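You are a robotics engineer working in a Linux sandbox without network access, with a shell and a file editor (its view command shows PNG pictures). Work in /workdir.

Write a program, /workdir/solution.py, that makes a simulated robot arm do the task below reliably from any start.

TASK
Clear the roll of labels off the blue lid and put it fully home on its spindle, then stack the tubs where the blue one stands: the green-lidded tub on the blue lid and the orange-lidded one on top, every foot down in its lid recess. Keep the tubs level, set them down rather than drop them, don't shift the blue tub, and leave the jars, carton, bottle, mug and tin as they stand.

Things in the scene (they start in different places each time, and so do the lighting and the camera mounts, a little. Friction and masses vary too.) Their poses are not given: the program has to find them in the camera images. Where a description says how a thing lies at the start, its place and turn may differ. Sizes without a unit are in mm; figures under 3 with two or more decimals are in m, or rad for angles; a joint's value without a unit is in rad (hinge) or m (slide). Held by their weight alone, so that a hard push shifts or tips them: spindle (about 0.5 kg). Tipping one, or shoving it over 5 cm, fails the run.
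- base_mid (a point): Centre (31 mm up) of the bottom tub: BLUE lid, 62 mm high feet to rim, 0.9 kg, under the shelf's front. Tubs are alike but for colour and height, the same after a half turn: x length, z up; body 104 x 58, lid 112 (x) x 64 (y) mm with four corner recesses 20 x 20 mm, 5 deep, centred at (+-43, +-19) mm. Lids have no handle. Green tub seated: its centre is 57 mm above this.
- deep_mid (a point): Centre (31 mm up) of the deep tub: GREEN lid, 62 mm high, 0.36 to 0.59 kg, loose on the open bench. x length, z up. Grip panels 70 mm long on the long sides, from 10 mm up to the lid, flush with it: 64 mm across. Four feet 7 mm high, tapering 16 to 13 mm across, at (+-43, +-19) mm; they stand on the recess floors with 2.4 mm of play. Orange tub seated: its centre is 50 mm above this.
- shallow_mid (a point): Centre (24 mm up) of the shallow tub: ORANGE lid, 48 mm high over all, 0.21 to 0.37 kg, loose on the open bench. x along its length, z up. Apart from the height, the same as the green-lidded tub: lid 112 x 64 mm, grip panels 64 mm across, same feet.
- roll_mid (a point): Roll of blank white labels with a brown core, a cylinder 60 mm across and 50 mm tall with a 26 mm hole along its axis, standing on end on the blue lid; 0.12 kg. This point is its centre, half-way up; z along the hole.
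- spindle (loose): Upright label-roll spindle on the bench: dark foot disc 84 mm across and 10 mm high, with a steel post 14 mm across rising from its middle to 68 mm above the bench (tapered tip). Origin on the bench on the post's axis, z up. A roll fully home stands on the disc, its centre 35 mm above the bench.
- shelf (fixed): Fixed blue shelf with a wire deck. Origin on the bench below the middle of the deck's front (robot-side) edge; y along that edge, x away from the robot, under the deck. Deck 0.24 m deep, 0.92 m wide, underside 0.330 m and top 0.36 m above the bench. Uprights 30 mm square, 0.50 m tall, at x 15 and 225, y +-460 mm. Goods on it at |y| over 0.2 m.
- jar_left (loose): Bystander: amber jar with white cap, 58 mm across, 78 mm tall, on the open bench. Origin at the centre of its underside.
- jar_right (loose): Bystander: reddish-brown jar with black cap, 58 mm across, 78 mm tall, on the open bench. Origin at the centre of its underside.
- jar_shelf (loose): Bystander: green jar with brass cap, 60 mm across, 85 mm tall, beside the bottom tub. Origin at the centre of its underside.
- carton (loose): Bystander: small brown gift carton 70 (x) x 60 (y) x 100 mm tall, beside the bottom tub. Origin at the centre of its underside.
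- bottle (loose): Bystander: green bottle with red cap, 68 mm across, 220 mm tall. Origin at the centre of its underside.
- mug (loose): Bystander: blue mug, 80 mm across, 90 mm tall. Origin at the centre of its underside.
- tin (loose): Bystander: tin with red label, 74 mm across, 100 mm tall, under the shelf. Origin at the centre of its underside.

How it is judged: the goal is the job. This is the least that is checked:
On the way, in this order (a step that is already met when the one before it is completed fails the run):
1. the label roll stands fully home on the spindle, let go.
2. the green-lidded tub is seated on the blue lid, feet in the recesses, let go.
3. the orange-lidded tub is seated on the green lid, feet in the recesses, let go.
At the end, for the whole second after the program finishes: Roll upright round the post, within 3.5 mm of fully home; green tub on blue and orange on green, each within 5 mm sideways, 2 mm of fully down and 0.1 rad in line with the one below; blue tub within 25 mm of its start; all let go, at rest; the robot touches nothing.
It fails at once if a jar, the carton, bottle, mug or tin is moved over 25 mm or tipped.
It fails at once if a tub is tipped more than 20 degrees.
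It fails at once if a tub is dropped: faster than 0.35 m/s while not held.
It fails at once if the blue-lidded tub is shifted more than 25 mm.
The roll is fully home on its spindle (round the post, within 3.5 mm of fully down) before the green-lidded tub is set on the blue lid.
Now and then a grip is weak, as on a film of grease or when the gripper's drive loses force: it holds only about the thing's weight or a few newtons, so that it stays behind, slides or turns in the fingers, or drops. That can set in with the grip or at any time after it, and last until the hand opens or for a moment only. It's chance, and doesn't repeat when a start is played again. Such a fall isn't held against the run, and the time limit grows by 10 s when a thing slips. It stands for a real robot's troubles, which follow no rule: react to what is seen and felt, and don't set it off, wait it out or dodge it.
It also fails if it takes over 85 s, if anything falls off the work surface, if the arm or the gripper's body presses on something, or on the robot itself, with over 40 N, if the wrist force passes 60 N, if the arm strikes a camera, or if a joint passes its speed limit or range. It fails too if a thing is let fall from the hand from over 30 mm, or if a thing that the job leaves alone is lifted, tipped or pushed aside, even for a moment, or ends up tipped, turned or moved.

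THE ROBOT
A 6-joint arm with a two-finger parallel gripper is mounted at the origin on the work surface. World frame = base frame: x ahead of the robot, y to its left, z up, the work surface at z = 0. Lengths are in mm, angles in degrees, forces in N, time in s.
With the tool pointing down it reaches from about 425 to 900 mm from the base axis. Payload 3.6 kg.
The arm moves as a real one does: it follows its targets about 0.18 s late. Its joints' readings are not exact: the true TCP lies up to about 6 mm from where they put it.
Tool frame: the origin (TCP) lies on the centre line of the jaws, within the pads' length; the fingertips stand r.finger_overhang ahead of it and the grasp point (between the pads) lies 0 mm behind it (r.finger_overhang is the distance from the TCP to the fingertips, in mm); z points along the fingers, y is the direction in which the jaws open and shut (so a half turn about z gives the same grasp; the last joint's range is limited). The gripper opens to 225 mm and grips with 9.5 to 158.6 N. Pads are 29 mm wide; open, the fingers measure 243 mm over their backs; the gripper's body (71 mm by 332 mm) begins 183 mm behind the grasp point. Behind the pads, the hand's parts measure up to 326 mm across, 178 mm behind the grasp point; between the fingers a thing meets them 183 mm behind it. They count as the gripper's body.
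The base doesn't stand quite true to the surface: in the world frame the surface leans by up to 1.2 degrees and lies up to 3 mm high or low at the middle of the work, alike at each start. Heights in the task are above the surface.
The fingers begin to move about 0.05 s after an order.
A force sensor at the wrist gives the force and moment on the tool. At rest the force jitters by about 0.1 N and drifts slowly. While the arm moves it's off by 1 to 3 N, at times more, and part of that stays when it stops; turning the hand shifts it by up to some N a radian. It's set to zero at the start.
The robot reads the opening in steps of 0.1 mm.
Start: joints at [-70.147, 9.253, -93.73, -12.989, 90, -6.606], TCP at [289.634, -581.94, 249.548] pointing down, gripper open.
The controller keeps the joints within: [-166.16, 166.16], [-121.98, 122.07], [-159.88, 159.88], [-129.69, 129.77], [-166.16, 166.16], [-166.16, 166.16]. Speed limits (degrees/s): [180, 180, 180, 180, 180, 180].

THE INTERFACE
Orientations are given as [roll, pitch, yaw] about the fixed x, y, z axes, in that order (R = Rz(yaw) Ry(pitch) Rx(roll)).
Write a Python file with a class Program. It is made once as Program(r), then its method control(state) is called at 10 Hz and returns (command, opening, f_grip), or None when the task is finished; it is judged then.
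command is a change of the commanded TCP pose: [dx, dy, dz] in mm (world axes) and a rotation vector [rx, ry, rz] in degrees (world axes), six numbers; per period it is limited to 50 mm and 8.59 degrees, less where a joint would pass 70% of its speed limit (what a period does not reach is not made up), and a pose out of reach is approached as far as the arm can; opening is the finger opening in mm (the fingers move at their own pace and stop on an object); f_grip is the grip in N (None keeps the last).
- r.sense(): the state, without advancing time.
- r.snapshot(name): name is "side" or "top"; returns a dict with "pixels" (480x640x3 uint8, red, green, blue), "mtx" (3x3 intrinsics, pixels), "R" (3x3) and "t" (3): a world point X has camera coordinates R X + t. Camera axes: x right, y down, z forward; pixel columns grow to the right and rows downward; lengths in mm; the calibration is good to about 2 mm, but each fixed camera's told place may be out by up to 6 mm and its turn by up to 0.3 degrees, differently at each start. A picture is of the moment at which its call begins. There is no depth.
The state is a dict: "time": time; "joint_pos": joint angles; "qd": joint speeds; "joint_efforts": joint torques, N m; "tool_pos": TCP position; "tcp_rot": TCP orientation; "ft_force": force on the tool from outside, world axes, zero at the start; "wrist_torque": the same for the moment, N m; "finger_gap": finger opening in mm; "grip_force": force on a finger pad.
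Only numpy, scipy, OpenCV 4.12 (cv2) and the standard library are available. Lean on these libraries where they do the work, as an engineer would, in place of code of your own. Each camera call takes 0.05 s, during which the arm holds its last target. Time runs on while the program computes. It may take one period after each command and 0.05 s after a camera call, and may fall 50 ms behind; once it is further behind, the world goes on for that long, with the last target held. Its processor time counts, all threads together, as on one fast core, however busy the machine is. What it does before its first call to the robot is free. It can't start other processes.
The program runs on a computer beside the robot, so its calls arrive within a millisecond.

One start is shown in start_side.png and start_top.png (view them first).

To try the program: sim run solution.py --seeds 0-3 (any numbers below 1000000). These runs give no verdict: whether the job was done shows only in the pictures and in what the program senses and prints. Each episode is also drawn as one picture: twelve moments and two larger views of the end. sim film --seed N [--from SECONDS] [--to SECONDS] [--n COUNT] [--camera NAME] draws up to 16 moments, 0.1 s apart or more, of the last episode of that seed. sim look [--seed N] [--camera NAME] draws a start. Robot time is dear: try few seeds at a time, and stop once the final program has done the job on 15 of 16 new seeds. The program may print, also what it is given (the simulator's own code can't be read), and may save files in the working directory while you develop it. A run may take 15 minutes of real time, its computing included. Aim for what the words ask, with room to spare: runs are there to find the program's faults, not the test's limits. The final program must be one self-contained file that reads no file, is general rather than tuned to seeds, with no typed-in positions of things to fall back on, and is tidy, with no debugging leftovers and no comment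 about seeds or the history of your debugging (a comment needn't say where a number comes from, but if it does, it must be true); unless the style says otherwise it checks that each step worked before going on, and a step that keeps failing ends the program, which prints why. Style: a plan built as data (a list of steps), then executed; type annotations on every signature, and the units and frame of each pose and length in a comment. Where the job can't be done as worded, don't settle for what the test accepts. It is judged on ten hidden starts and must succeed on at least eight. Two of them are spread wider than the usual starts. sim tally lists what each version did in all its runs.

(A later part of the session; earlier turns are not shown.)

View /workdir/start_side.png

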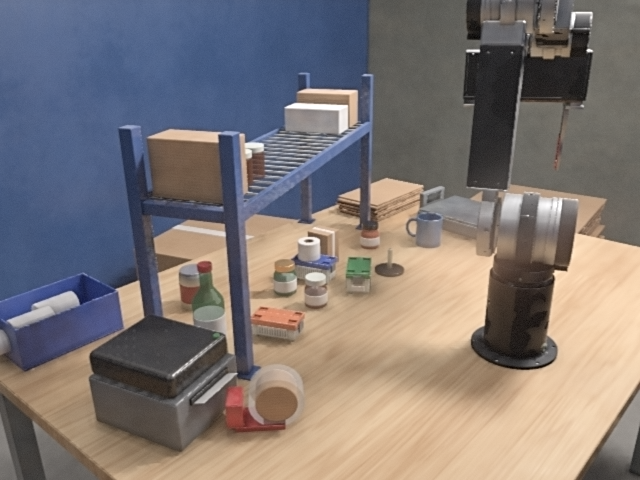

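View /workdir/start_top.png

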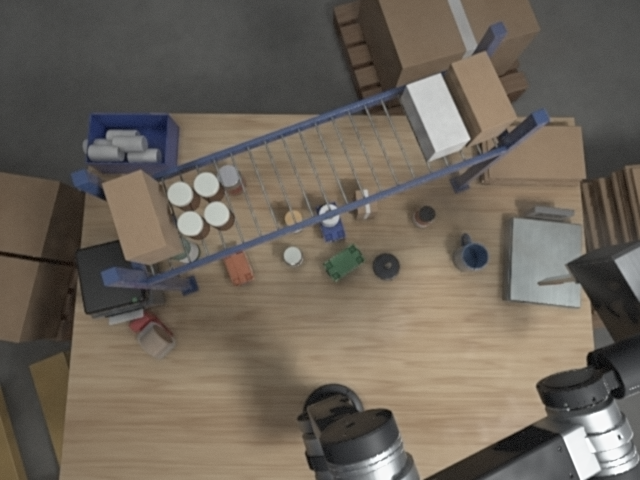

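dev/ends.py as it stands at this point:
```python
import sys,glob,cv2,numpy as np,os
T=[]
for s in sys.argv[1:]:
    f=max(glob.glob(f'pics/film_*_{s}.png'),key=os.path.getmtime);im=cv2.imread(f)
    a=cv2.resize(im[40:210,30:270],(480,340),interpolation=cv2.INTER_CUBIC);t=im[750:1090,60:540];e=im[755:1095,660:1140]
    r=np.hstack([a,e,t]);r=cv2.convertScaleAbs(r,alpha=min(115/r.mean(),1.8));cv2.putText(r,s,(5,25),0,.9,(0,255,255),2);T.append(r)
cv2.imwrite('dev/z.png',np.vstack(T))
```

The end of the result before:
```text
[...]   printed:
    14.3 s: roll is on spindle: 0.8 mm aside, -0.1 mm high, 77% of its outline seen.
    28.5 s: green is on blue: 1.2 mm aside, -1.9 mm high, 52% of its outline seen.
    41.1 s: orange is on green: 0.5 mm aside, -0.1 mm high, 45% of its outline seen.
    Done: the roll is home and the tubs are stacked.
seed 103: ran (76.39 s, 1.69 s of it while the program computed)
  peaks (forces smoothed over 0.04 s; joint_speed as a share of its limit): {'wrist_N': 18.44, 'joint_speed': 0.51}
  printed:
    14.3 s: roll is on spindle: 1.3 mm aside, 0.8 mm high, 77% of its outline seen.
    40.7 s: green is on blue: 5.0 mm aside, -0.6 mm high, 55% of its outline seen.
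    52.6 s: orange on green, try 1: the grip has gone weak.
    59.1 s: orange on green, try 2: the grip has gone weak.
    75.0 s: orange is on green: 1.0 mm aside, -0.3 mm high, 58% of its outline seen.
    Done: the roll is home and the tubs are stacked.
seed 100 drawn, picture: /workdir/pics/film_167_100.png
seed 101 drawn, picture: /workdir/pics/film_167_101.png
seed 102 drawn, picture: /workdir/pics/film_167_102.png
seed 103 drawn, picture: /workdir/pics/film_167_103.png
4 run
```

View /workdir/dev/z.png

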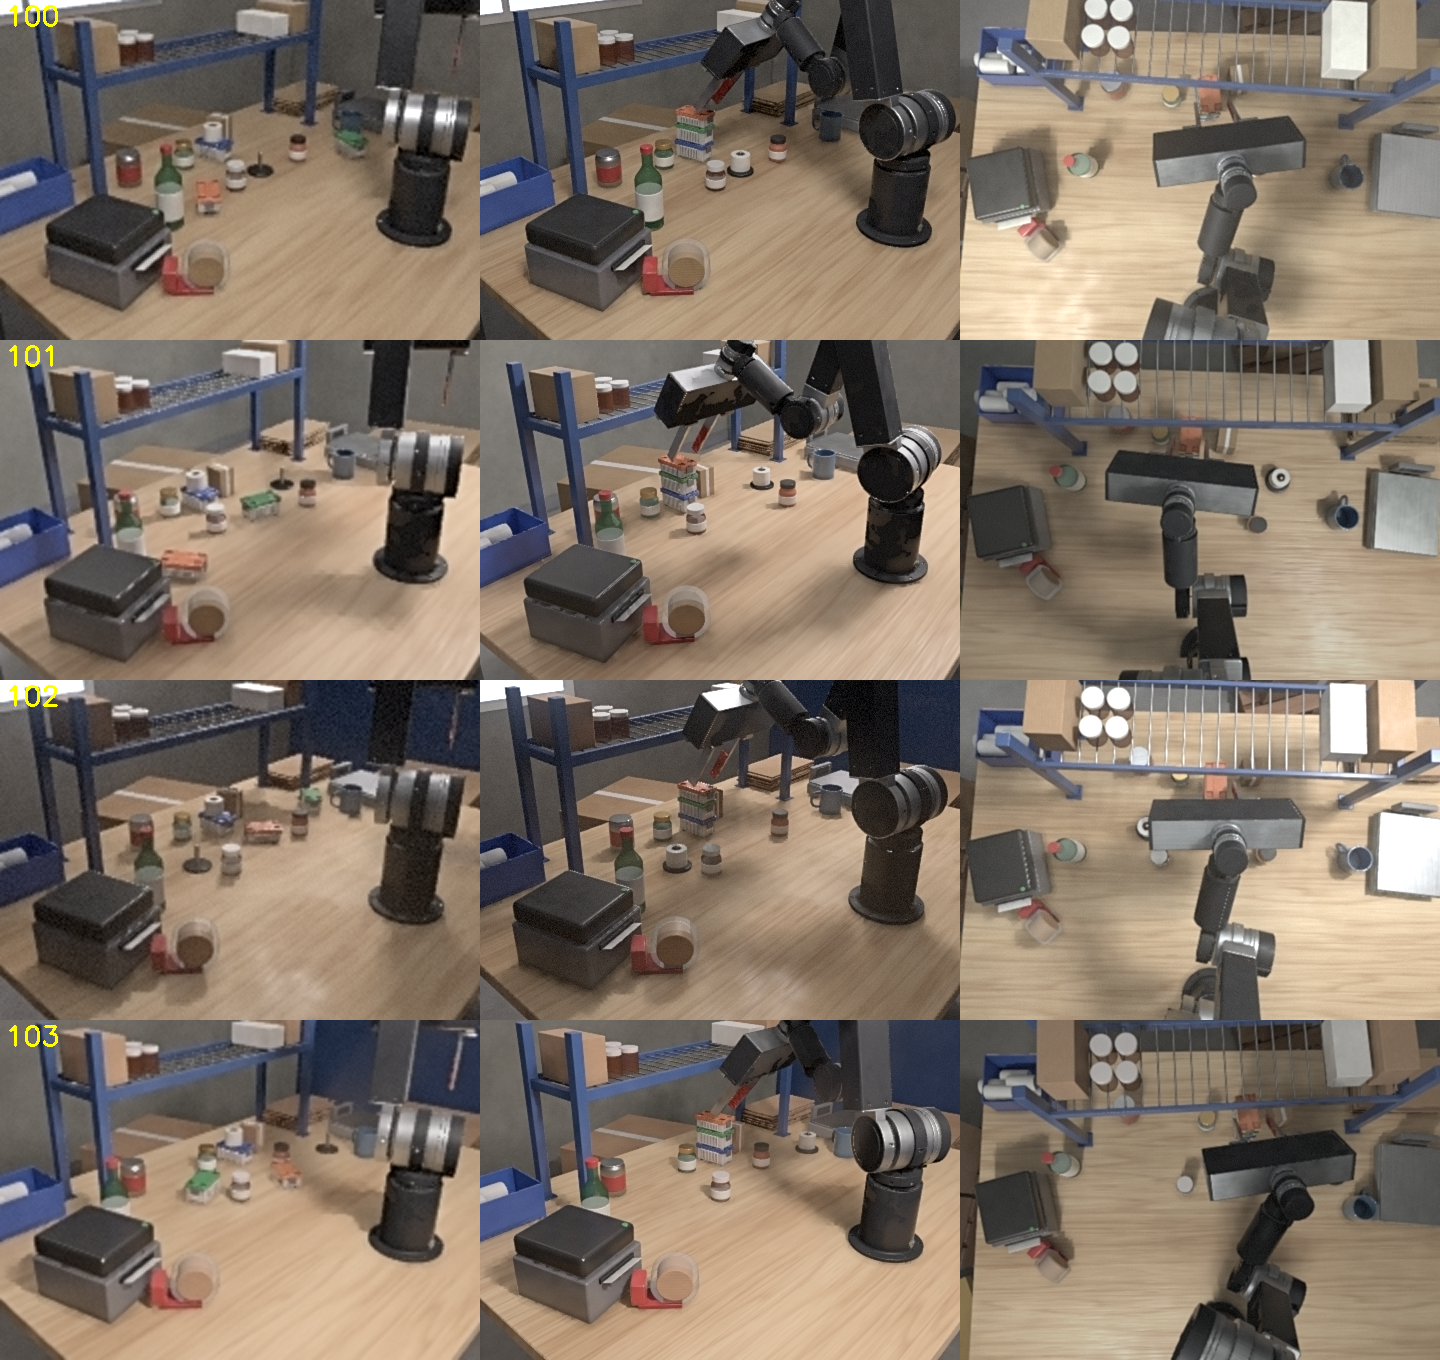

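```bash
cd /workdir && sim run solution.py --seeds 104-107 | tee -a dev/final_logs.txt | grep -v drawn | cut -c1-170; python3 dev/ends.py 104 105 106 107; sim tally | tail -2
```

View /workdir/dev/z.png

```text
seed 104: ran (51.73 s, 1.12 s of it while the program computed)
  peaks (forces smoothed over 0.04 s; joint_speed as a share of its limit): {'wrist_N': 9.48, 'joint_speed': 0.5}
  printed:
    13.9 s: roll is on spindle: 0.9 mm aside, -0.1 mm high, 92% of its outline seen.
    35.5 s: green is on blue: 0.7 mm aside, -1.0 mm high, 68% of its outline seen.
    50.4 s: orange is on green: 1.1 mm aside, 0.6 mm high, 59% of its outline seen.
    Done: the roll is home and the tubs are stacked.
seed 105: ran (46.66 s, 1.56 s of it while the program computed)
  peaks (forces smoothed over 0.04 s; joint_speed as a share of its limit): {'wrist_N': 10.47, 'joint_speed': 0.52}
  printed:
    14.3 s: roll is on spindle: 1.7 mm aside, 0.5 mm high, 87% of its outline seen.
    39.2 s: green is on blue: 4.2 mm aside, 0.3 mm high, 53% of its outline seen.
    39.2 s: orange on green, try 1: no grip on the orange is within reach and clear of the shelf.
    39.8 s: orange on green, try 2: no grip on the orange is within reach and clear of the shelf.
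    40.3 s: orange on green, try 3: no grip on the orange is within reach and clear of the shelf.
    40.8 s: orange on green, try 4: no grip on the orange is within reach and clear of the shelf.
    44.4 s: orange on green, try 5: cannot find the orange standing anywhere.
    45.2 s: orange on green, try 6: cannot find the orange standing anywhere.
    Stopped: could not put the orange on the green in 6 tries.
seed 106: ran (59.97 s, 1.27 s of it while the program computed)
  peaks (forces smoothed over 0.04 s; joint_speed as a share of its limit): {'wrist_N': 14.33, 'joint_speed': 0.5}
  printed:
    13.4 s: roll is on spindle: 1.5 mm aside, 1.7 mm high, 80% of its outline seen.
    33.9 s: green is on blue: 3.3 mm aside, -1.1 mm high, 67% of its outline seen.
    58.6 s: orange is on green: 1.9 mm aside, 0.6 mm high, 56% of its outline seen.
    Done: the roll is home and the tubs are stacked.
seed 107: ran (51.59 s, 1.49 s of it while the program computed)
  peaks (forces smoothed over 0.04 s; joint_speed as a share of its limit): {'wrist_N': 18.8, 'joint_speed': 0.51}
  printed:
    13.6 s: roll is on spindle: 1.2 mm aside, 1.0 mm high, 93% of its outline seen.
    29.9 s: green is on blue: 2.3 mm aside, -0.9 mm high, 66% of its outline seen.
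    50.2 s: orange is on green: 1.4 mm aside, -0.4 mm high, 60% of its outline seen.
    Done: the roll is home and the tubs are stacked.
4 run
version 18, dev/sol.py: 5 runs, on seeds 26-28,48-49; peak wrist force 49 N, highest fall 0 mm, largest shift of a thing to be left alone 0 mm
version 19, solution.py as it stands: 8 runs, on seeds 100-107; peak wrist force 19 N, highest fall 0 mm, largest shift of a thing to be left alone 0 mm
```

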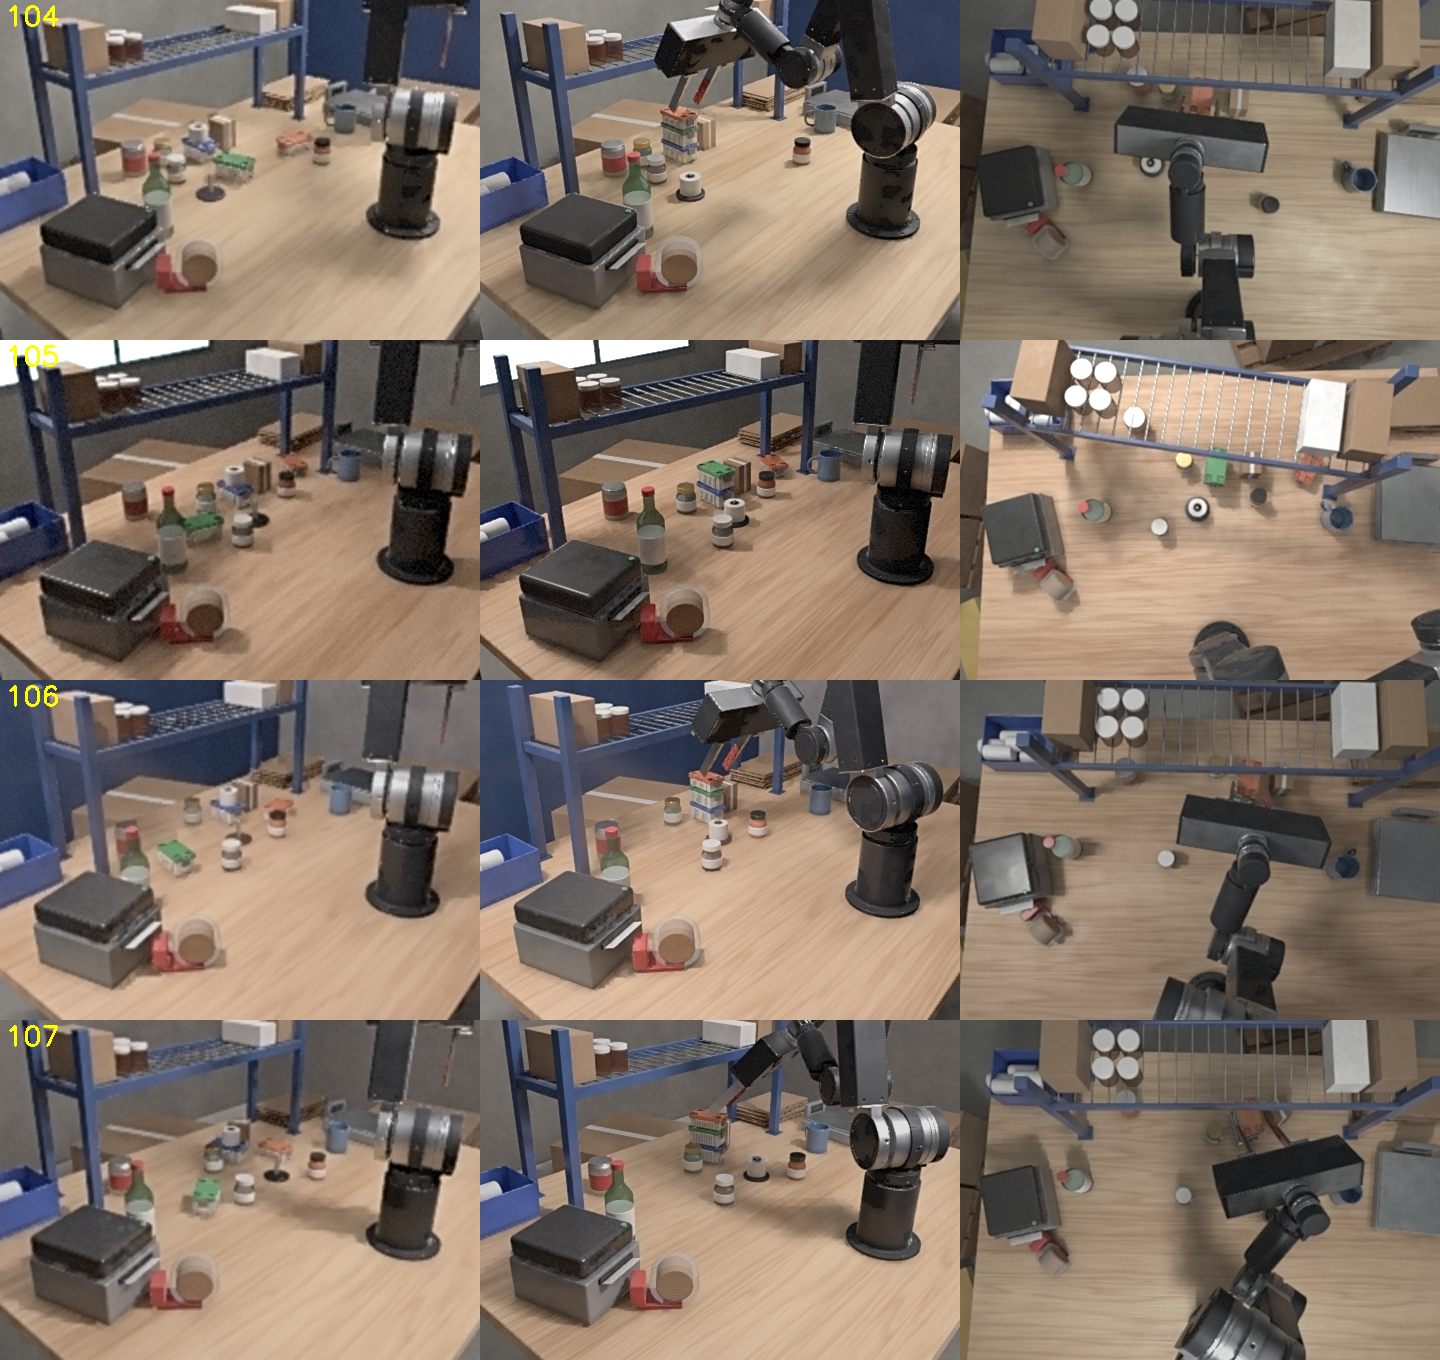

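```bash
cd /workdir && export OMP_NUM_THREADS=1 OPENBLAS_NUM_THREADS=1; cat dev/probe2.py dev/mont.py; ls data/s*.pkl | wc -l; ls -t data/s*.pkl | head -3; sim run dev/probe2.py --seeds 105 | head -5; ls -t data/s*.pkl | head -2
```

```text
"""Put the label roll on its spindle, then stack the green and orange tubs on the blue one.

Units: mm, s, N and radians, unless a comment says otherwise.
Frames:
  world  the robot's base frame. Only View, solve_arm and Arm deal with it.
  bench  the world frame leant so that the work surface is z = 0. All else is in this frame.
  hand   origin at the TCP, y along the jaws' travel, z from the fingertips towards the wrist.
  A thing's own frame has its origin at the centre of its underside, x along its length, z up.
A *pose* is (x, y, z, yaw, tilt) in the bench frame, mm and rad: a frame turned by `yaw` about the
vertical, with its x axis raised by `tilt`. The jaws thus always travel level, and a hand with a
positive tilt reaches forward along its heading, as it must to get under the shelf.
"""
from __future__ import annotations

import copy
from dataclasses import dataclass
from typing import Any, Callable, Generator, Iterable, Optional

import cv2
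import numpy as np
from scipy.ndimage import map_coordinates
from scipy.sparse import csr_matrix
from scipy.sparse.csgraph import dijkstra
from scipy.spatial.transform import Rotation

cv2.setNumThreads(1)
Array = np.ndarray
Box = tuple[tuple[float, float, float], tuple[float, float, float]]  # low and high corner, mm
Zone = tuple[tuple[float, float], tuple[float, float]]  # x from and to, y from and to, mm
rad = np.radians

# ==================================================================================== the cell
# The bench frame in the world frame (mm), measured by touching the surface with the fingertips.
BENCH_TURN = Rotation.from_rotvec([0.0126, 0.0, 0.0]).as_matrix()
BENCH_ORIGIN = np.array([0.0, 0.0, -4.1])
WORK_AREA: Zone = ((250, 830), (-500, 520))  # bench frame: where things are looked for

# Sizes in mm, each in its thing's own frame. A tub's or the carton's "radius" is half its width.
TUBS = ("blue", "green", "orange")
HEIGHT = {"blue": 62, "green": 62, "orange": 48, "roll": 50, "spindle": 68, "jar_left": 78,
          "jar_right": 78, "jar_shelf": 85, "carton": 100, "bottle": 220, "mug": 90, "tin": 100}
RADIUS = {"blue": 32, "green": 32, "orange": 32, "roll": 30, "spindle": 42, "jar_left": 29,
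          "jar_right": 29, "jar_shelf": 30, "carton": 30, "bottle": 34, "mug": 40, "tin": 37}
HALF_LENGTH = {"blue": 56, "green": 56, "orange": 56, "carton": 35}  # the rest are round
LID = (55.3, 31.3, 12.5)  # a bevelled lid as it shows in a picture: half length, half width, depth
RECESS_DEPTH, HOLE_RADIUS, DISC_HEIGHT, BOTTLE_SHOULDER, BOTTLE_NECK = 5.0, 13.0, 10.0, 160.0, 17.0
# The shelf's parts, shelf frame.
UPRIGHTS = [((x - 15, y - 15, 0), (x + 15, y + 15, 500)) for x in (15, 225) for y in (-460, 460)]
GOODS = [((15, 200, 360), (240, 445, 480)), ((15, -445, 360), (240, -200, 480))]
RAILS = [((0, -460, 330), (12, 460, 360)), ((228, -460, 330), (240, 460, 360))]
DECK = ((0, -460, 330), (240, 460, 360))
# The gripper's body with its finger carriages, its dark casing alone, and a finger; hand frame.
BODY = ((-35.5, -166, 178), (35.5, 166, 321))
CASING = ((-35.5, -164.7, 195.4), (35.5, 164.7, 321.2))
PAD_WIDTH, FINGER_THICKNESS, FINGER_TIP = 29.0, 9.0, 11.0


class Failure(Exception):
    """A step did not work; the message says why."""


# ==================================================================================== geometry
def pose(x: float = 0, y: float = 0, z: float = 0, yaw: float = 0, tilt: float = 0) -> Array:
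    """A pose, or a change of one (mm, rad)."""
    return np.array([x, y, z, yaw, tilt], float)


def wrap(angle: Any, period: float = 2 * np.pi) -> Any:
    """The equivalent angle (rad) nearest to zero."""
    return (angle + period / 2) % period - period / 2


def put(points: Array, poses: Array) -> Array:
    """Points (N, 3; mm) given in the frame of each pose (..., 5), in the bench frame (..., N, 3)."""
    x, y, z = points.T
    if poses[..., 4].any():
        c, s = np.cos(poses[..., 4:5]), np.sin(poses[..., 4:5])
        x, z = c * x - s * z, s * x + c * z
    c, s = np.cos(poses[..., 3:4]), np.sin(poses[..., 3:4])
    return np.stack([poses[..., 0:1] + c * x - s * y, poses[..., 1:2] + s * x + c * y,
                     poses[..., 2:3] + z], axis=-1)


def compose(poses: Array, offset: Array) -> Array:
    """Each pose moved by `offset` (mm, rad), whose x and y lie level, along and across its heading."""
    c, s = np.cos(poses[..., 3]), np.sin(poses[..., 3])
    moved = poses + offset
    moved[..., 0] = poses[..., 0] + c * offset[..., 0] - s * offset[..., 1]
    moved[..., 1] = poses[..., 1] + s * offset[..., 0] + c * offset[..., 1]
    return moved


def offset_between(start: Array, end: Array) -> Array:
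    """The offset (mm, rad) for which compose(start, offset) is `end`."""
    return compose(pose(yaw=-start[3]), end - start) + pose(yaw=start[3])


def lattice(*axes: Any) -> Array:
    """Every combination of the given coordinates, one per row."""
    return np.stack(np.meshgrid(*axes, indexing="ij"), axis=-1).reshape(-1, len(axes)).astype(float)


def ring(radius: float, z: float, count: int = 12) -> Array:
    """Points (mm) on a level circle round the z axis."""
    angle = np.arange(count) * 2 * np.pi / count
    return np.column_stack([radius * np.cos(angle), radius * np.sin(angle), np.full(count, z)])


def corners(box: Box) -> Array:
    """The eight corners (mm) of a box."""
    return lattice(*zip(*box))


def ramp(value: Array, zero: float, one: float) -> Array:
    """A soft threshold: 0 at `zero`, 1 at `one`."""
    return np.clip((value - zero) / (one - zero), 0.0, 1.0)


def shape(thing: str) -> Array:
    """Corners (mm, own frame) of a convex solid that stands for the thing."""
    radius, top = RADIUS[thing], HEIGHT[thing]
    if thing in HALF_LENGTH:
        return corners(((-HALF_LENGTH[thing], -radius, 0), (HALF_LENGTH[thing], radius, top)))
    if thing == "bottle":
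        return np.vstack([ring(radius, 0), ring(radius, BOTTLE_SHOULDER - 25), ring(BOTTLE_NECK, top)])
    return np.vstack([ring(radius, 0), ring(radius, DISC_HEIGHT if thing == "spindle" else top)])


# ====================================================================================== seeing
TOP, SIDE = ("top",), ("side",)


class View:
    """One picture, with its colours taken relative to the bench's so that lighting drops out."""

    def __init__(self, name: str, shot: dict[str, Array], first: Optional[View] = None) -> None:
        """`first` is the same camera's picture of the start, when the arm was out of the way."""
        self.name = name
        turn, offset = shot["R"] @ BENCH_TURN, shot["R"] @ BENCH_ORIGIN + shot["t"]
        self.matrix = shot["mtx"] @ np.column_stack([turn, offset])  # from bench mm to px
        self.centre = -turn.T @ offset  # mm, bench
        self.shift = first.shift if first else np.zeros(2)  # px, added to the calibration
        self.hidden = np.zeros(shot["pixels"].shape[:2], np.uint8)  # 1 where the view is blocked
        rgb = cv2.GaussianBlur(shot["pixels"].astype(np.float32), (0, 0), 0.6)
        bench = lattice(np.arange(300, 700, 20), np.arange(-300, 300, 20), 0)
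        self.wood = first.wood if first else np.median(self.sample(rgb, bench), axis=0)
        red, green, blue = cv2.split(rgb / self.wood)
        haze = float(np.clip(0.33 * self.wood.mean() / (self.wood[0] - self.wood[2]), 0.8, 2.0))
        self.light = (red + green + blue) / 3 + 0.05
        self.greenish = haze * (green - (red + blue) / 2) / self.light
        self.cool = haze * (blue - red) / self.light
        self.pale = np.minimum(np.minimum(red * 0.9, green), blue * 1.1)

    def project(self, points: Array) -> Array:
        """Pixel (column, row) of bench points (mm)."""
        p = points @ self.matrix[:, :3].T + self.matrix[:, 3]
        return p[..., :2] / p[..., 2:] + self.shift

    def sample(self, image: Array, points: Array) -> Array:
        """The image's value at the pixel nearest to each bench point (mm)."""
        uv = (self.project(points) + 0.5).astype(np.int32)
        return image[uv[..., 1].clip(0, image.shape[0] - 1), uv[..., 0].clip(0, image.shape[1] - 1)]

    def behind(self, solids: Iterable[Array]) -> View:
        """This view, blocked where convex solids stand, given by their corners (mm, bench)."""
        view = copy.copy(self)
        view.hidden = self.hidden.copy()
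        for solid in solids:
            hull = cv2.convexHull(np.round(self.project(solid)).astype(np.int32))
            cv2.fillConvexPoly(view.hidden, hull, 1)
        return view

    def shifted(self, shift: Array) -> View:
        """This view, with its calibration corrected by `shift` (px)."""
        view = copy.copy(self)
        view.shift = self.shift + shift
        return view

    def colour(self, name: str) -> Array:
        """How surely (0 to 1) each pixel has the named colour."""
        a, w = self.greenish, self.cool
        bands = {  # (image, value where the colour is absent, value where it is certain)
            "green": [(a, 0.07, 0.17)], "glass": [(a, 0.02, 0.06)], "blue": [(w, 0.38, 0.6)],
            "orange": [(a, -0.03, -0.07), (w, -0.03, -0.13), (a, -0.22, -0.16)],
            "red": [(a, -0.1, -0.2), (w, 0.1, -0.05)], "rust": [(a, -0.03, -0.07), (w, 0.05, -0.05)],
            "brass": [(w, -0.02, -0.1), (a, -0.01, 0.02)], "paint": [(w - 1.5 * a, 0.15, 0.65)],
            "wood": [(w, 0.17, 0.09), (w, -0.17, -0.09), (a, 0.06, 0.03), (a, -0.06, -0.03)],
            "grey": [(w, 0.04, 0.13), (w, 0.52, 0.42), (a, 0.11, 0.07), (a, -0.11, -0.07)]}
        bands["white"] = bands["grey"] + [(self.light, 0.8, 1.1)]
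        bands["dark"] = bands["grey"] + [(self.light, 1.05, 0.8)]
        return np.prod([ramp(*band) for band in bands[name]], axis=0)

    def contrast(self, thing: str) -> Array:
        """An image that falls off across the outline of the thing (or of the "hand")."""
        if thing == "roll":
            return self.pale
        if thing in ("spindle", "hand"):
            return (self.cool - 0.7) * self.light
        green_share, cool_share = {"green": (2.5, 0.0), "orange": (-3.8, -0.8), "blue": (-1.3, 0.8)}[thing]
        return (green_share * self.greenish + cool_share * self.cool) * np.sqrt(self.light)


@dataclass(frozen=True)
class Patch:
    """Points (mm, thing's frame) that show a colour or, with a negative weight, do not."""
    colour: str
    points: Array
    weight: float = 1.0
    cameras: tuple[str, ...] = TOP + SIDE


def lid_patches(tub: str) -> list[Patch]:
    """A tub's coloured lid, and other colours round it."""
    top = HEIGHT[tub]
    inside = lattice((-49, -35, -12, 12, 35, 49), (-24, 0, 24), top)
    around = np.vstack([lattice((-45, -15, 15, 45), (-42, 42), top), lattice((-66, 66), (-20, 0, 20), top)])
    return [Patch(tub, inside, 1.5, TOP), Patch(tub, inside, 0.7, SIDE), Patch(tub, around, -1.5, TOP),
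            Patch(tub, around * (1.1, 1.4, 1), -0.4, SIDE)]


def disc_patches(colour: str, radius: float, z: float) -> list[Patch]:
    """A round top of this radius at height z (mm), with the bench showing round it from above."""
    inside = np.vstack([ring(0.8 * radius, z, 10), ring(0.45 * radius, z, 4)])
    return [Patch(colour, inside, 1.5, TOP), Patch(colour, inside, 0.6, SIDE),
            Patch("wood", ring(radius + 11, z), 1.0, TOP), Patch(colour, ring(radius + 10, z), -0.5, TOP)]


def band(colour: str, low: float, high: float) -> Patch:
    """A colour that the side camera sees in front of the thing's axis between two heights (mm)."""
    return Patch(colour, lattice((-8, 8), (-8, 8), (low, high)), 0.5, SIDE)


LOOKS = {
    **{tub: lid_patches(tub) for tub in TUBS},
    "shelf": [Patch("paint", lattice((-1, 7), np.linspace(-400, 400, 14), 352), 1.5, TOP),
              Patch("paint", lattice((-28, 34), np.linspace(-400, 400, 10), 360), -1.0, TOP),
              Patch("paint", lattice(231, np.linspace(-180, 180, 8), 358), 0.5, TOP),
              Patch("wood", lattice((60, 110), np.linspace(-170, 170, 6), 360), 0.5, TOP),
              Patch("paint", lattice((5, 25), (-468, -452, 452, 468), (3, 100, 200, 290)), 0.5),
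              Patch("wood", lattice(-8, (-418, 418), (0, 60, 120)), 0.3, TOP)],
    "roll": [Patch("white", ring(22, 50)), Patch("white", ring(5, 50, 4), -0.5),
             Patch("white", ring(44, 50), -0.5, TOP), band("grey", 5, 20)],
    "spindle": [*disc_patches("grey", 42, 10), Patch("wood", ring(62, 5), 0.4, SIDE),
                Patch("white", ring(28, 10), -1.0, TOP)],
    "jar_left": [*disc_patches("white", 25, 78), band("grey", 8, 20)],
    "jar_right": [*disc_patches("dark", 25, 78), band("grey", 8, 20), band("rust", 38, 44)],
    "jar_shelf": [*disc_patches("brass", 25, 85), band("grey", 8, 20), band("glass", 42, 50)],
    "bottle": [Patch("red", ring(8, 215, 6), 0.4), band("glass", 120, 140), band("glass", 150, 175),
               Patch("wood", ring(22, 135, 8), -1.0, TOP), Patch("rust", ring(22, 135, 8), -0.5, TOP),
               Patch("glass", ring(22, 135, 8), 0.4, TOP)],
    "mug": [*disc_patches("paint", 40, 90), band("paint", 10, 50), band("blue", 30, 70)],
    "tin": [*disc_patches("grey", 36, 100), band("red", 15, 50), band("red", 25, 40)],
    "carton": [Patch("white", lattice(np.linspace(-30, 30, 6), 0, 100)),
               Patch("wood", lattice((-25, 0, 25), (-21, 21), 100)),
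               Patch("grey", lattice(-35, 0, (20, 40, 60, 80)), 0.5, SIDE),
               Patch("grey", lattice(-35, (-22, 22), (30, 70)), -0.5, SIDE)],
}


def match(views: list[View], thing: str, poses: Array, step: Array) -> tuple[Array, float]:
    """The pose that fits the thing's colours best, refined within `step` (mm, rad), and its score.

    The score (0 to 1) is the weighted geometric mean of how well each patch shows.
    """
    layers = []
    for view in views:
        patches = [patch for patch in LOOKS[thing] if view.name in patch.cameras]
        colours = {name: view.colour(name) for name in {patch.colour for patch in patches}}
        for patch in patches:
            image = colours[patch.colour] if patch.weight > 0 else 1 - colours[patch.colour]
            unknown = np.float32(0.3 if patch.weight > 0 and patch.colour != "wood" else 0.7)
            floor = 0.03 if view.name == "top" else 0.12  # from the side, things hide one another
            image = cv2.GaussianBlur(np.where(view.hidden, unknown, image), (3, 3), 0.7)
            layers.append((view, patch, floor + (1 - floor) * image))
    total = sum(abs(patch.weight) for _, patch, _ in layers)

    def score(trials: Array) -> Array:
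        return np.exp(sum(abs(patch.weight) * np.log(view.sample(image, put(patch.points, trials)).mean(-1))
                          for view, patch, image in layers) / total)

    moves = lattice(*[np.unique(size * np.linspace(-1, 1, 5)) for size in step])
    best = poses[np.argsort(-score(poses))[:5]]
    for scale in (1.0, 0.6, 0.3):
        trials = (best[:, None] + moves * scale).reshape(-1, 5)
        scores = score(trials)
        best = trials[[np.argmax(scores)]]
    return best[0], float(scores.max())


def find(views: list[View], thing: str, zone: Zone, frame: Array,
         taken: Iterable[tuple[Array, float]] = ()) -> tuple[Array, float]:
    """Search a zone of the pose `frame`, at its height, for an upright thing: its pose and score.

    Spots that overlap one of `taken` (pose, radius in mm) are left out.
    """
    pitch = 13.0 if thing in TUBS else 8.0  # mm
    spots = compose(frame[None], lattice(*[np.arange(low, high + 1, pitch) for low, high in zone], 0, 0, 0))
    free = np.all((spots[:, :2] >= np.min(WORK_AREA, 1)) & (spots[:, :2] <= np.max(WORK_AREA, 1)), axis=1)
    for place, radius in taken:
        free &= np.linalg.norm(spots[:, :2] - place[:2], axis=1) > RADIUS[thing] + radius
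    if not free.any():
        return frame, 0.0
    turns = thing in HALF_LENGTH
    yaws = lattice(0, 0, 0, rad(np.arange(-90, 90, 20)) if turns else 0, 0)
    return match(views, thing, (spots[free, None] + yaws).reshape(-1, 5),
                 pose(pitch, pitch, yaw=rad(14) * turns))


def outline(view: View, thing: str, place: Array) -> tuple[Array, Array]:
    """Points (mm, own frame) on the outline of a thing or the "hand", and its normals (px)."""
    if thing == "hand":
        solid = corners(CASING)
    elif thing in TUBS:
        solid = corners(((-LID[0], -LID[1], HEIGHT[thing] - LID[2]), (LID[0], LID[1], HEIGHT[thing])))
    else:
        solid = np.vstack([ring(RADIUS[thing], z, 40) for z in np.unique(shape(thing)[:, 2])])
    hull = cv2.convexHull(view.project(put(solid, place)).astype(np.float32), returnPoints=False)
    loops = [solid[hull.ravel()]]
    if thing == "roll":
        loops.append(ring(HOLE_RADIUS + 1, HEIGHT[thing], 24))
    points, normals = [], []
    for loop in loops:
        uv = view.project(put(loop, place))
        for start, end, along in zip(loop, np.roll(loop, -1, 0), np.roll(uv, -1, 0) - uv):
            length = np.linalg.norm(end - start)
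            if length > 20:
                shares = np.arange(6, length - 5, 4) / length
            else:
                shares = [] if thing in TUBS else [0.5]
            points += [start + share * (end - start) for share in shares]
            normals += [np.array([along[1], -along[0]]) / np.linalg.norm(along)] * len(shares)
    points, normals = np.array(points), np.array(normals)
    on_latch = (np.abs(points[:, 0]) > LID[0] - 1) & (np.abs(points[:, 1]) < 15)
    return points[~on_latch], normals[~on_latch]


@dataclass(frozen=True)
class Fit:
    """Where a thing's outline was found."""
    place: Array  # pose, bench frame
    sigma: Array  # mm and rad: how closely the pictures and the prior fix each coordinate
    shift: Array  # px: what the side camera's calibration seems to be out by
    support: dict[str, float]  # the share of the outline that each picture shows

    @property
    def shown(self) -> float:
        """The share of the outline that the pictures show on average."""
        return float(np.mean(list(self.support.values())))


def fit_outline(views: list[View], thing: str, guess: Array, prior: Array, slack: float = 0.0) -> Fit:
    """Fit an outline to the pictures' edges, to a fraction of a pixel.

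    `prior` (mm, rad; along and across the heading) is the spread allowed round the pose `guess`,
    and `slack` (px) that of the side camera against the top one.
    """
    spread = np.maximum(np.r_[prior, slack, slack], 1e-5)
    images = [view.contrast(thing) for view in views]
    x = np.zeros(7)
    for reach, scale in ((5.0, 2.5), (3.0, 1.2), (2.0, 0.7), (1.5, 0.5), (1.5, 0.5)):  # px
        place, nudged = compose(guess, x[:5]), compose(guess[None], x[:5] + 1e-3 * np.eye(5))
        normal, pull, support = np.diag(spread ** -2.0), -x / spread ** 2, {}
        for view, image in zip(views, images):
            points, normals = outline(view, thing, place)
            uv, is_side = view.project(put(points, place)), view.name == "side"
            slopes = 1e3 * np.einsum("knc,nc->nk", view.project(put(points, nudged)) - uv, normals)
            jacobian = np.hstack([slopes, normals * is_side])
            across = np.arange(-reach - 0.75, reach + 0.76, 0.25)
            line = (uv + x[5:] * is_side)[:, None] + across[:, None] * normals[:, None]
            rows_columns = [line[..., 1], line[..., 0]]
            profile = map_coordinates(image, rows_columns, order=1, mode="nearest")
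            fall = profile[:, :-6] - profile[:, 6:]
            peak = fall.max(1)
            crest = np.maximum(fall - 0.75 * peak[:, None], 1e-9)
            error = crest @ across[3:-3] / crest.sum(1)
            blocked = map_coordinates(view.hidden, rows_columns, order=0, mode="nearest")
            seen = ((peak > 0.05) & (np.maximum(fall[:, 0], fall[:, -1]) < 0.9 * peak)
                    & ~blocked[:, np.abs(across) <= 1.5].any(1))
            weight = seen * ramp(peak, 0.03, 0.13) / (1 + (error / scale) ** 2) ** 2 / 0.6 ** 2
            normal += jacobian.T @ (weight[:, None] * jacobian)
            pull += jacobian.T @ (weight * error)
            support[view.name] = float(np.mean(seen & (np.abs(error) < 0.8)))
        x += np.linalg.solve(normal, pull)
    return Fit(compose(guess, x[:5]), np.sqrt(np.diag(np.linalg.inv(normal)))[:5], x[5:], support)


def shelf_solids(shelf: Array) -> list[Array]:
    """Corners (mm, bench) of the parts of the shelf that can hide things."""
    return [put(corners(box), shelf) for box in RAILS + UPRIGHTS + GOODS]


def side_shift(views: list[View], places: dict[str, Array]) -> Array:
    """The shift (px) with which the side picture shows the loose tubs where the top picture does.

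    Refines the tubs' poses in `places` as well.
    """
    shifts, weights, side = [], [], views[1]
    for tub in ("green", "orange"):
        fits = [fit_outline([view], tub, match([view], tub, places[tub][None], pose(10, 10, yaw=0.1))[0],
                            pose(15, 15, yaw=0.15)) for view in views]
        seen = [side.project(fit.place[:3] + (0, 0, HEIGHT[tub])) for fit in fits]
        places[tub] = fits[0].place
        shifts.append(seen[1] - seen[0])
        weights.append(min(fits[0].support["top"], fits[1].support["side"]) ** 4)
    return np.average([*shifts, np.zeros(2)], 0, [*weights, 1e-3])


OPEN_BENCH: Zone = ((-520, 140), (-660, 660))  # shelf frame
STANDING = pose(8, 8, 0, 0.1)  # mm, rad: spread of a thing's pose as its colours give it
SURE = 0.5  # the least score at which a thing counts as found


def survey(views: list[View]) -> tuple[dict[str, Array], Array]:
    """The poses (bench frame) of the shelf and of all things found, and the side view's shift (px)."""
    trials = lattice(np.arange(420, 800, 9), np.arange(-200, 201, 40), 0, rad(np.arange(-40, 41, 2.0)), 0)
    shelf, score = match(views, "shelf", trials, pose(8, 30, yaw=rad(1.5)))
    if score < 0.4:
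        raise Failure("cannot find the shelf")
    views = [view.behind(shelf_solids(shelf)) for view in views]
    places = {tub: find(views, tub, OPEN_BENCH, shelf)[0] for tub in ("green", "orange")}
    shift = side_shift(views, places)
    views[1] = views[1].shifted(shift)
    feet = [(compose(shelf, pose(15, y)), 30.0) for y in (-460, 460)]
    for thing in ("green", "orange", "roll", "blue", "bottle", "mug", "jar_left", "spindle",
                  "jar_right", "jar_shelf", "tin", "carton"):
        zone, frame = OPEN_BENCH, shelf
        taken = feet + [(place, RADIUS[other]) for other, place in places.items()
                        if other not in (thing, "roll")]
        if thing in places:
            zone, frame, taken = ((0, 0), (0, 0)), places[thing], []
        elif thing == "roll":  # on the blue lid, under the shelf's front
            zone, frame = ((-70, 130), (-250, 250)), shelf + pose(z=HEIGHT["blue"])
        elif thing == "blue":  # under the roll
            zone, frame = ((-45, 45), (-26, 26)), pose(*places["roll"][:2], yaw=shelf[3])
        elif thing in ("carton", "jar_shelf"):  # beside the blue tub
            zone, frame = ((-50, 70), (-190, 190)), pose(*places["blue"][:2], yaw=shelf[3])
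        elif thing == "tin":  # under the shelf
            zone = ((0, 240), (-440, 440))
        place, score = find(views, thing, zone, frame, taken)
        if thing in (*TUBS, "roll", "spindle"):
            if score < (0.35 if thing == "blue" else SURE):  # the roll covers part of the blue lid
                raise Failure(f"cannot find the {thing}")
            place = fit_outline(views, thing, place, STANDING, 1.0).place
        elif score < SURE and thing != "bottle":
            continue
        places[thing] = place
        views = [view.behind([put(shape(thing), place)]) for view in views]
    return {**places, "shelf": shelf}, shift


def search(views: list[View], thing: str, places: dict[str, Array]) -> Optional[Array]:
    """The pose (bench frame) of a thing that has strayed, if it shows standing on the bench or a base."""
    others = {name: place for name, place in places.items() if name not in (thing, "shelf")}
    taken = [(place, RADIUS[name] - 12.0) for name, place in others.items()]
    found = [find(views, thing, WORK_AREA, pose(), taken)]
    for base in {*TUBS, "spindle"} - {thing}:
        top = others[base] + pose(z=shape(base)[:, 2].max())
        found.append(find(views, thing, ((-52, 52), (-39, 39)), top))
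    fits = [fit_outline(views, thing, place, STANDING + pose(z=3 * (place[2] > 30)), 1.0)
            for place, score in found if score > SURE - 0.1]
    best = max(fits, key=lambda fit: fit.shown, default=None)
    return best.place if best and best.support["top"] > 0.3 and best.shown > 0.35 else None

class Program:
    def __init__(self, r):
        P,_=survey([View(n, r.snapshot(n)) for n in TOP+SIDE]); s=P['shelf']; print('shelf %.0f %.0f %.0f'%(s[0],s[1],np.degrees(s[3])))
    def control(self, s): return None
import pickle,cv2,numpy as np,sys
def load(k): return pickle.load(open('/workdir/data/s%03d.pkl'%k,'rb'))
if __name__=='__main__':
  for n,box in (('top',(130,130,530,350)),('side',(130,170,530,390))):
    for j in range(2):
      ims=[]
      for k in range(12*j,12*j+12):
        im=load(k)[n][0]['pixels'][box[1]:box[3],box[0]:box[2],::-1].copy()
        im=cv2.resize(im,None,fx=1.5,fy=1.5,interpolation=cv2.INTER_CUBIC)
        cv2.putText(im,str(k),(5,20),0,.7,(0,0,255),2); ims.append(im)
      cv2.imwrite(f'/workdir/dev/m_{n}{j}.png',np.vstack([np.hstack(ims[i:i+3]) for i in range(0,12,3)]))
60
data/s059.pkl
data/s058.pkl
data/s057.pkl
seed 105: ran (2.13 s, 0.73 s of it while the program computed)
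  peaks (forces smoothed over 0.04 s; joint_speed as a share of its limit): {'wrist_N': 0.28, 'joint_speed': 0.0}
  printed:
    shelf 582 65 -10
1 run
data/s059.pkl
data/s058.pkl
```

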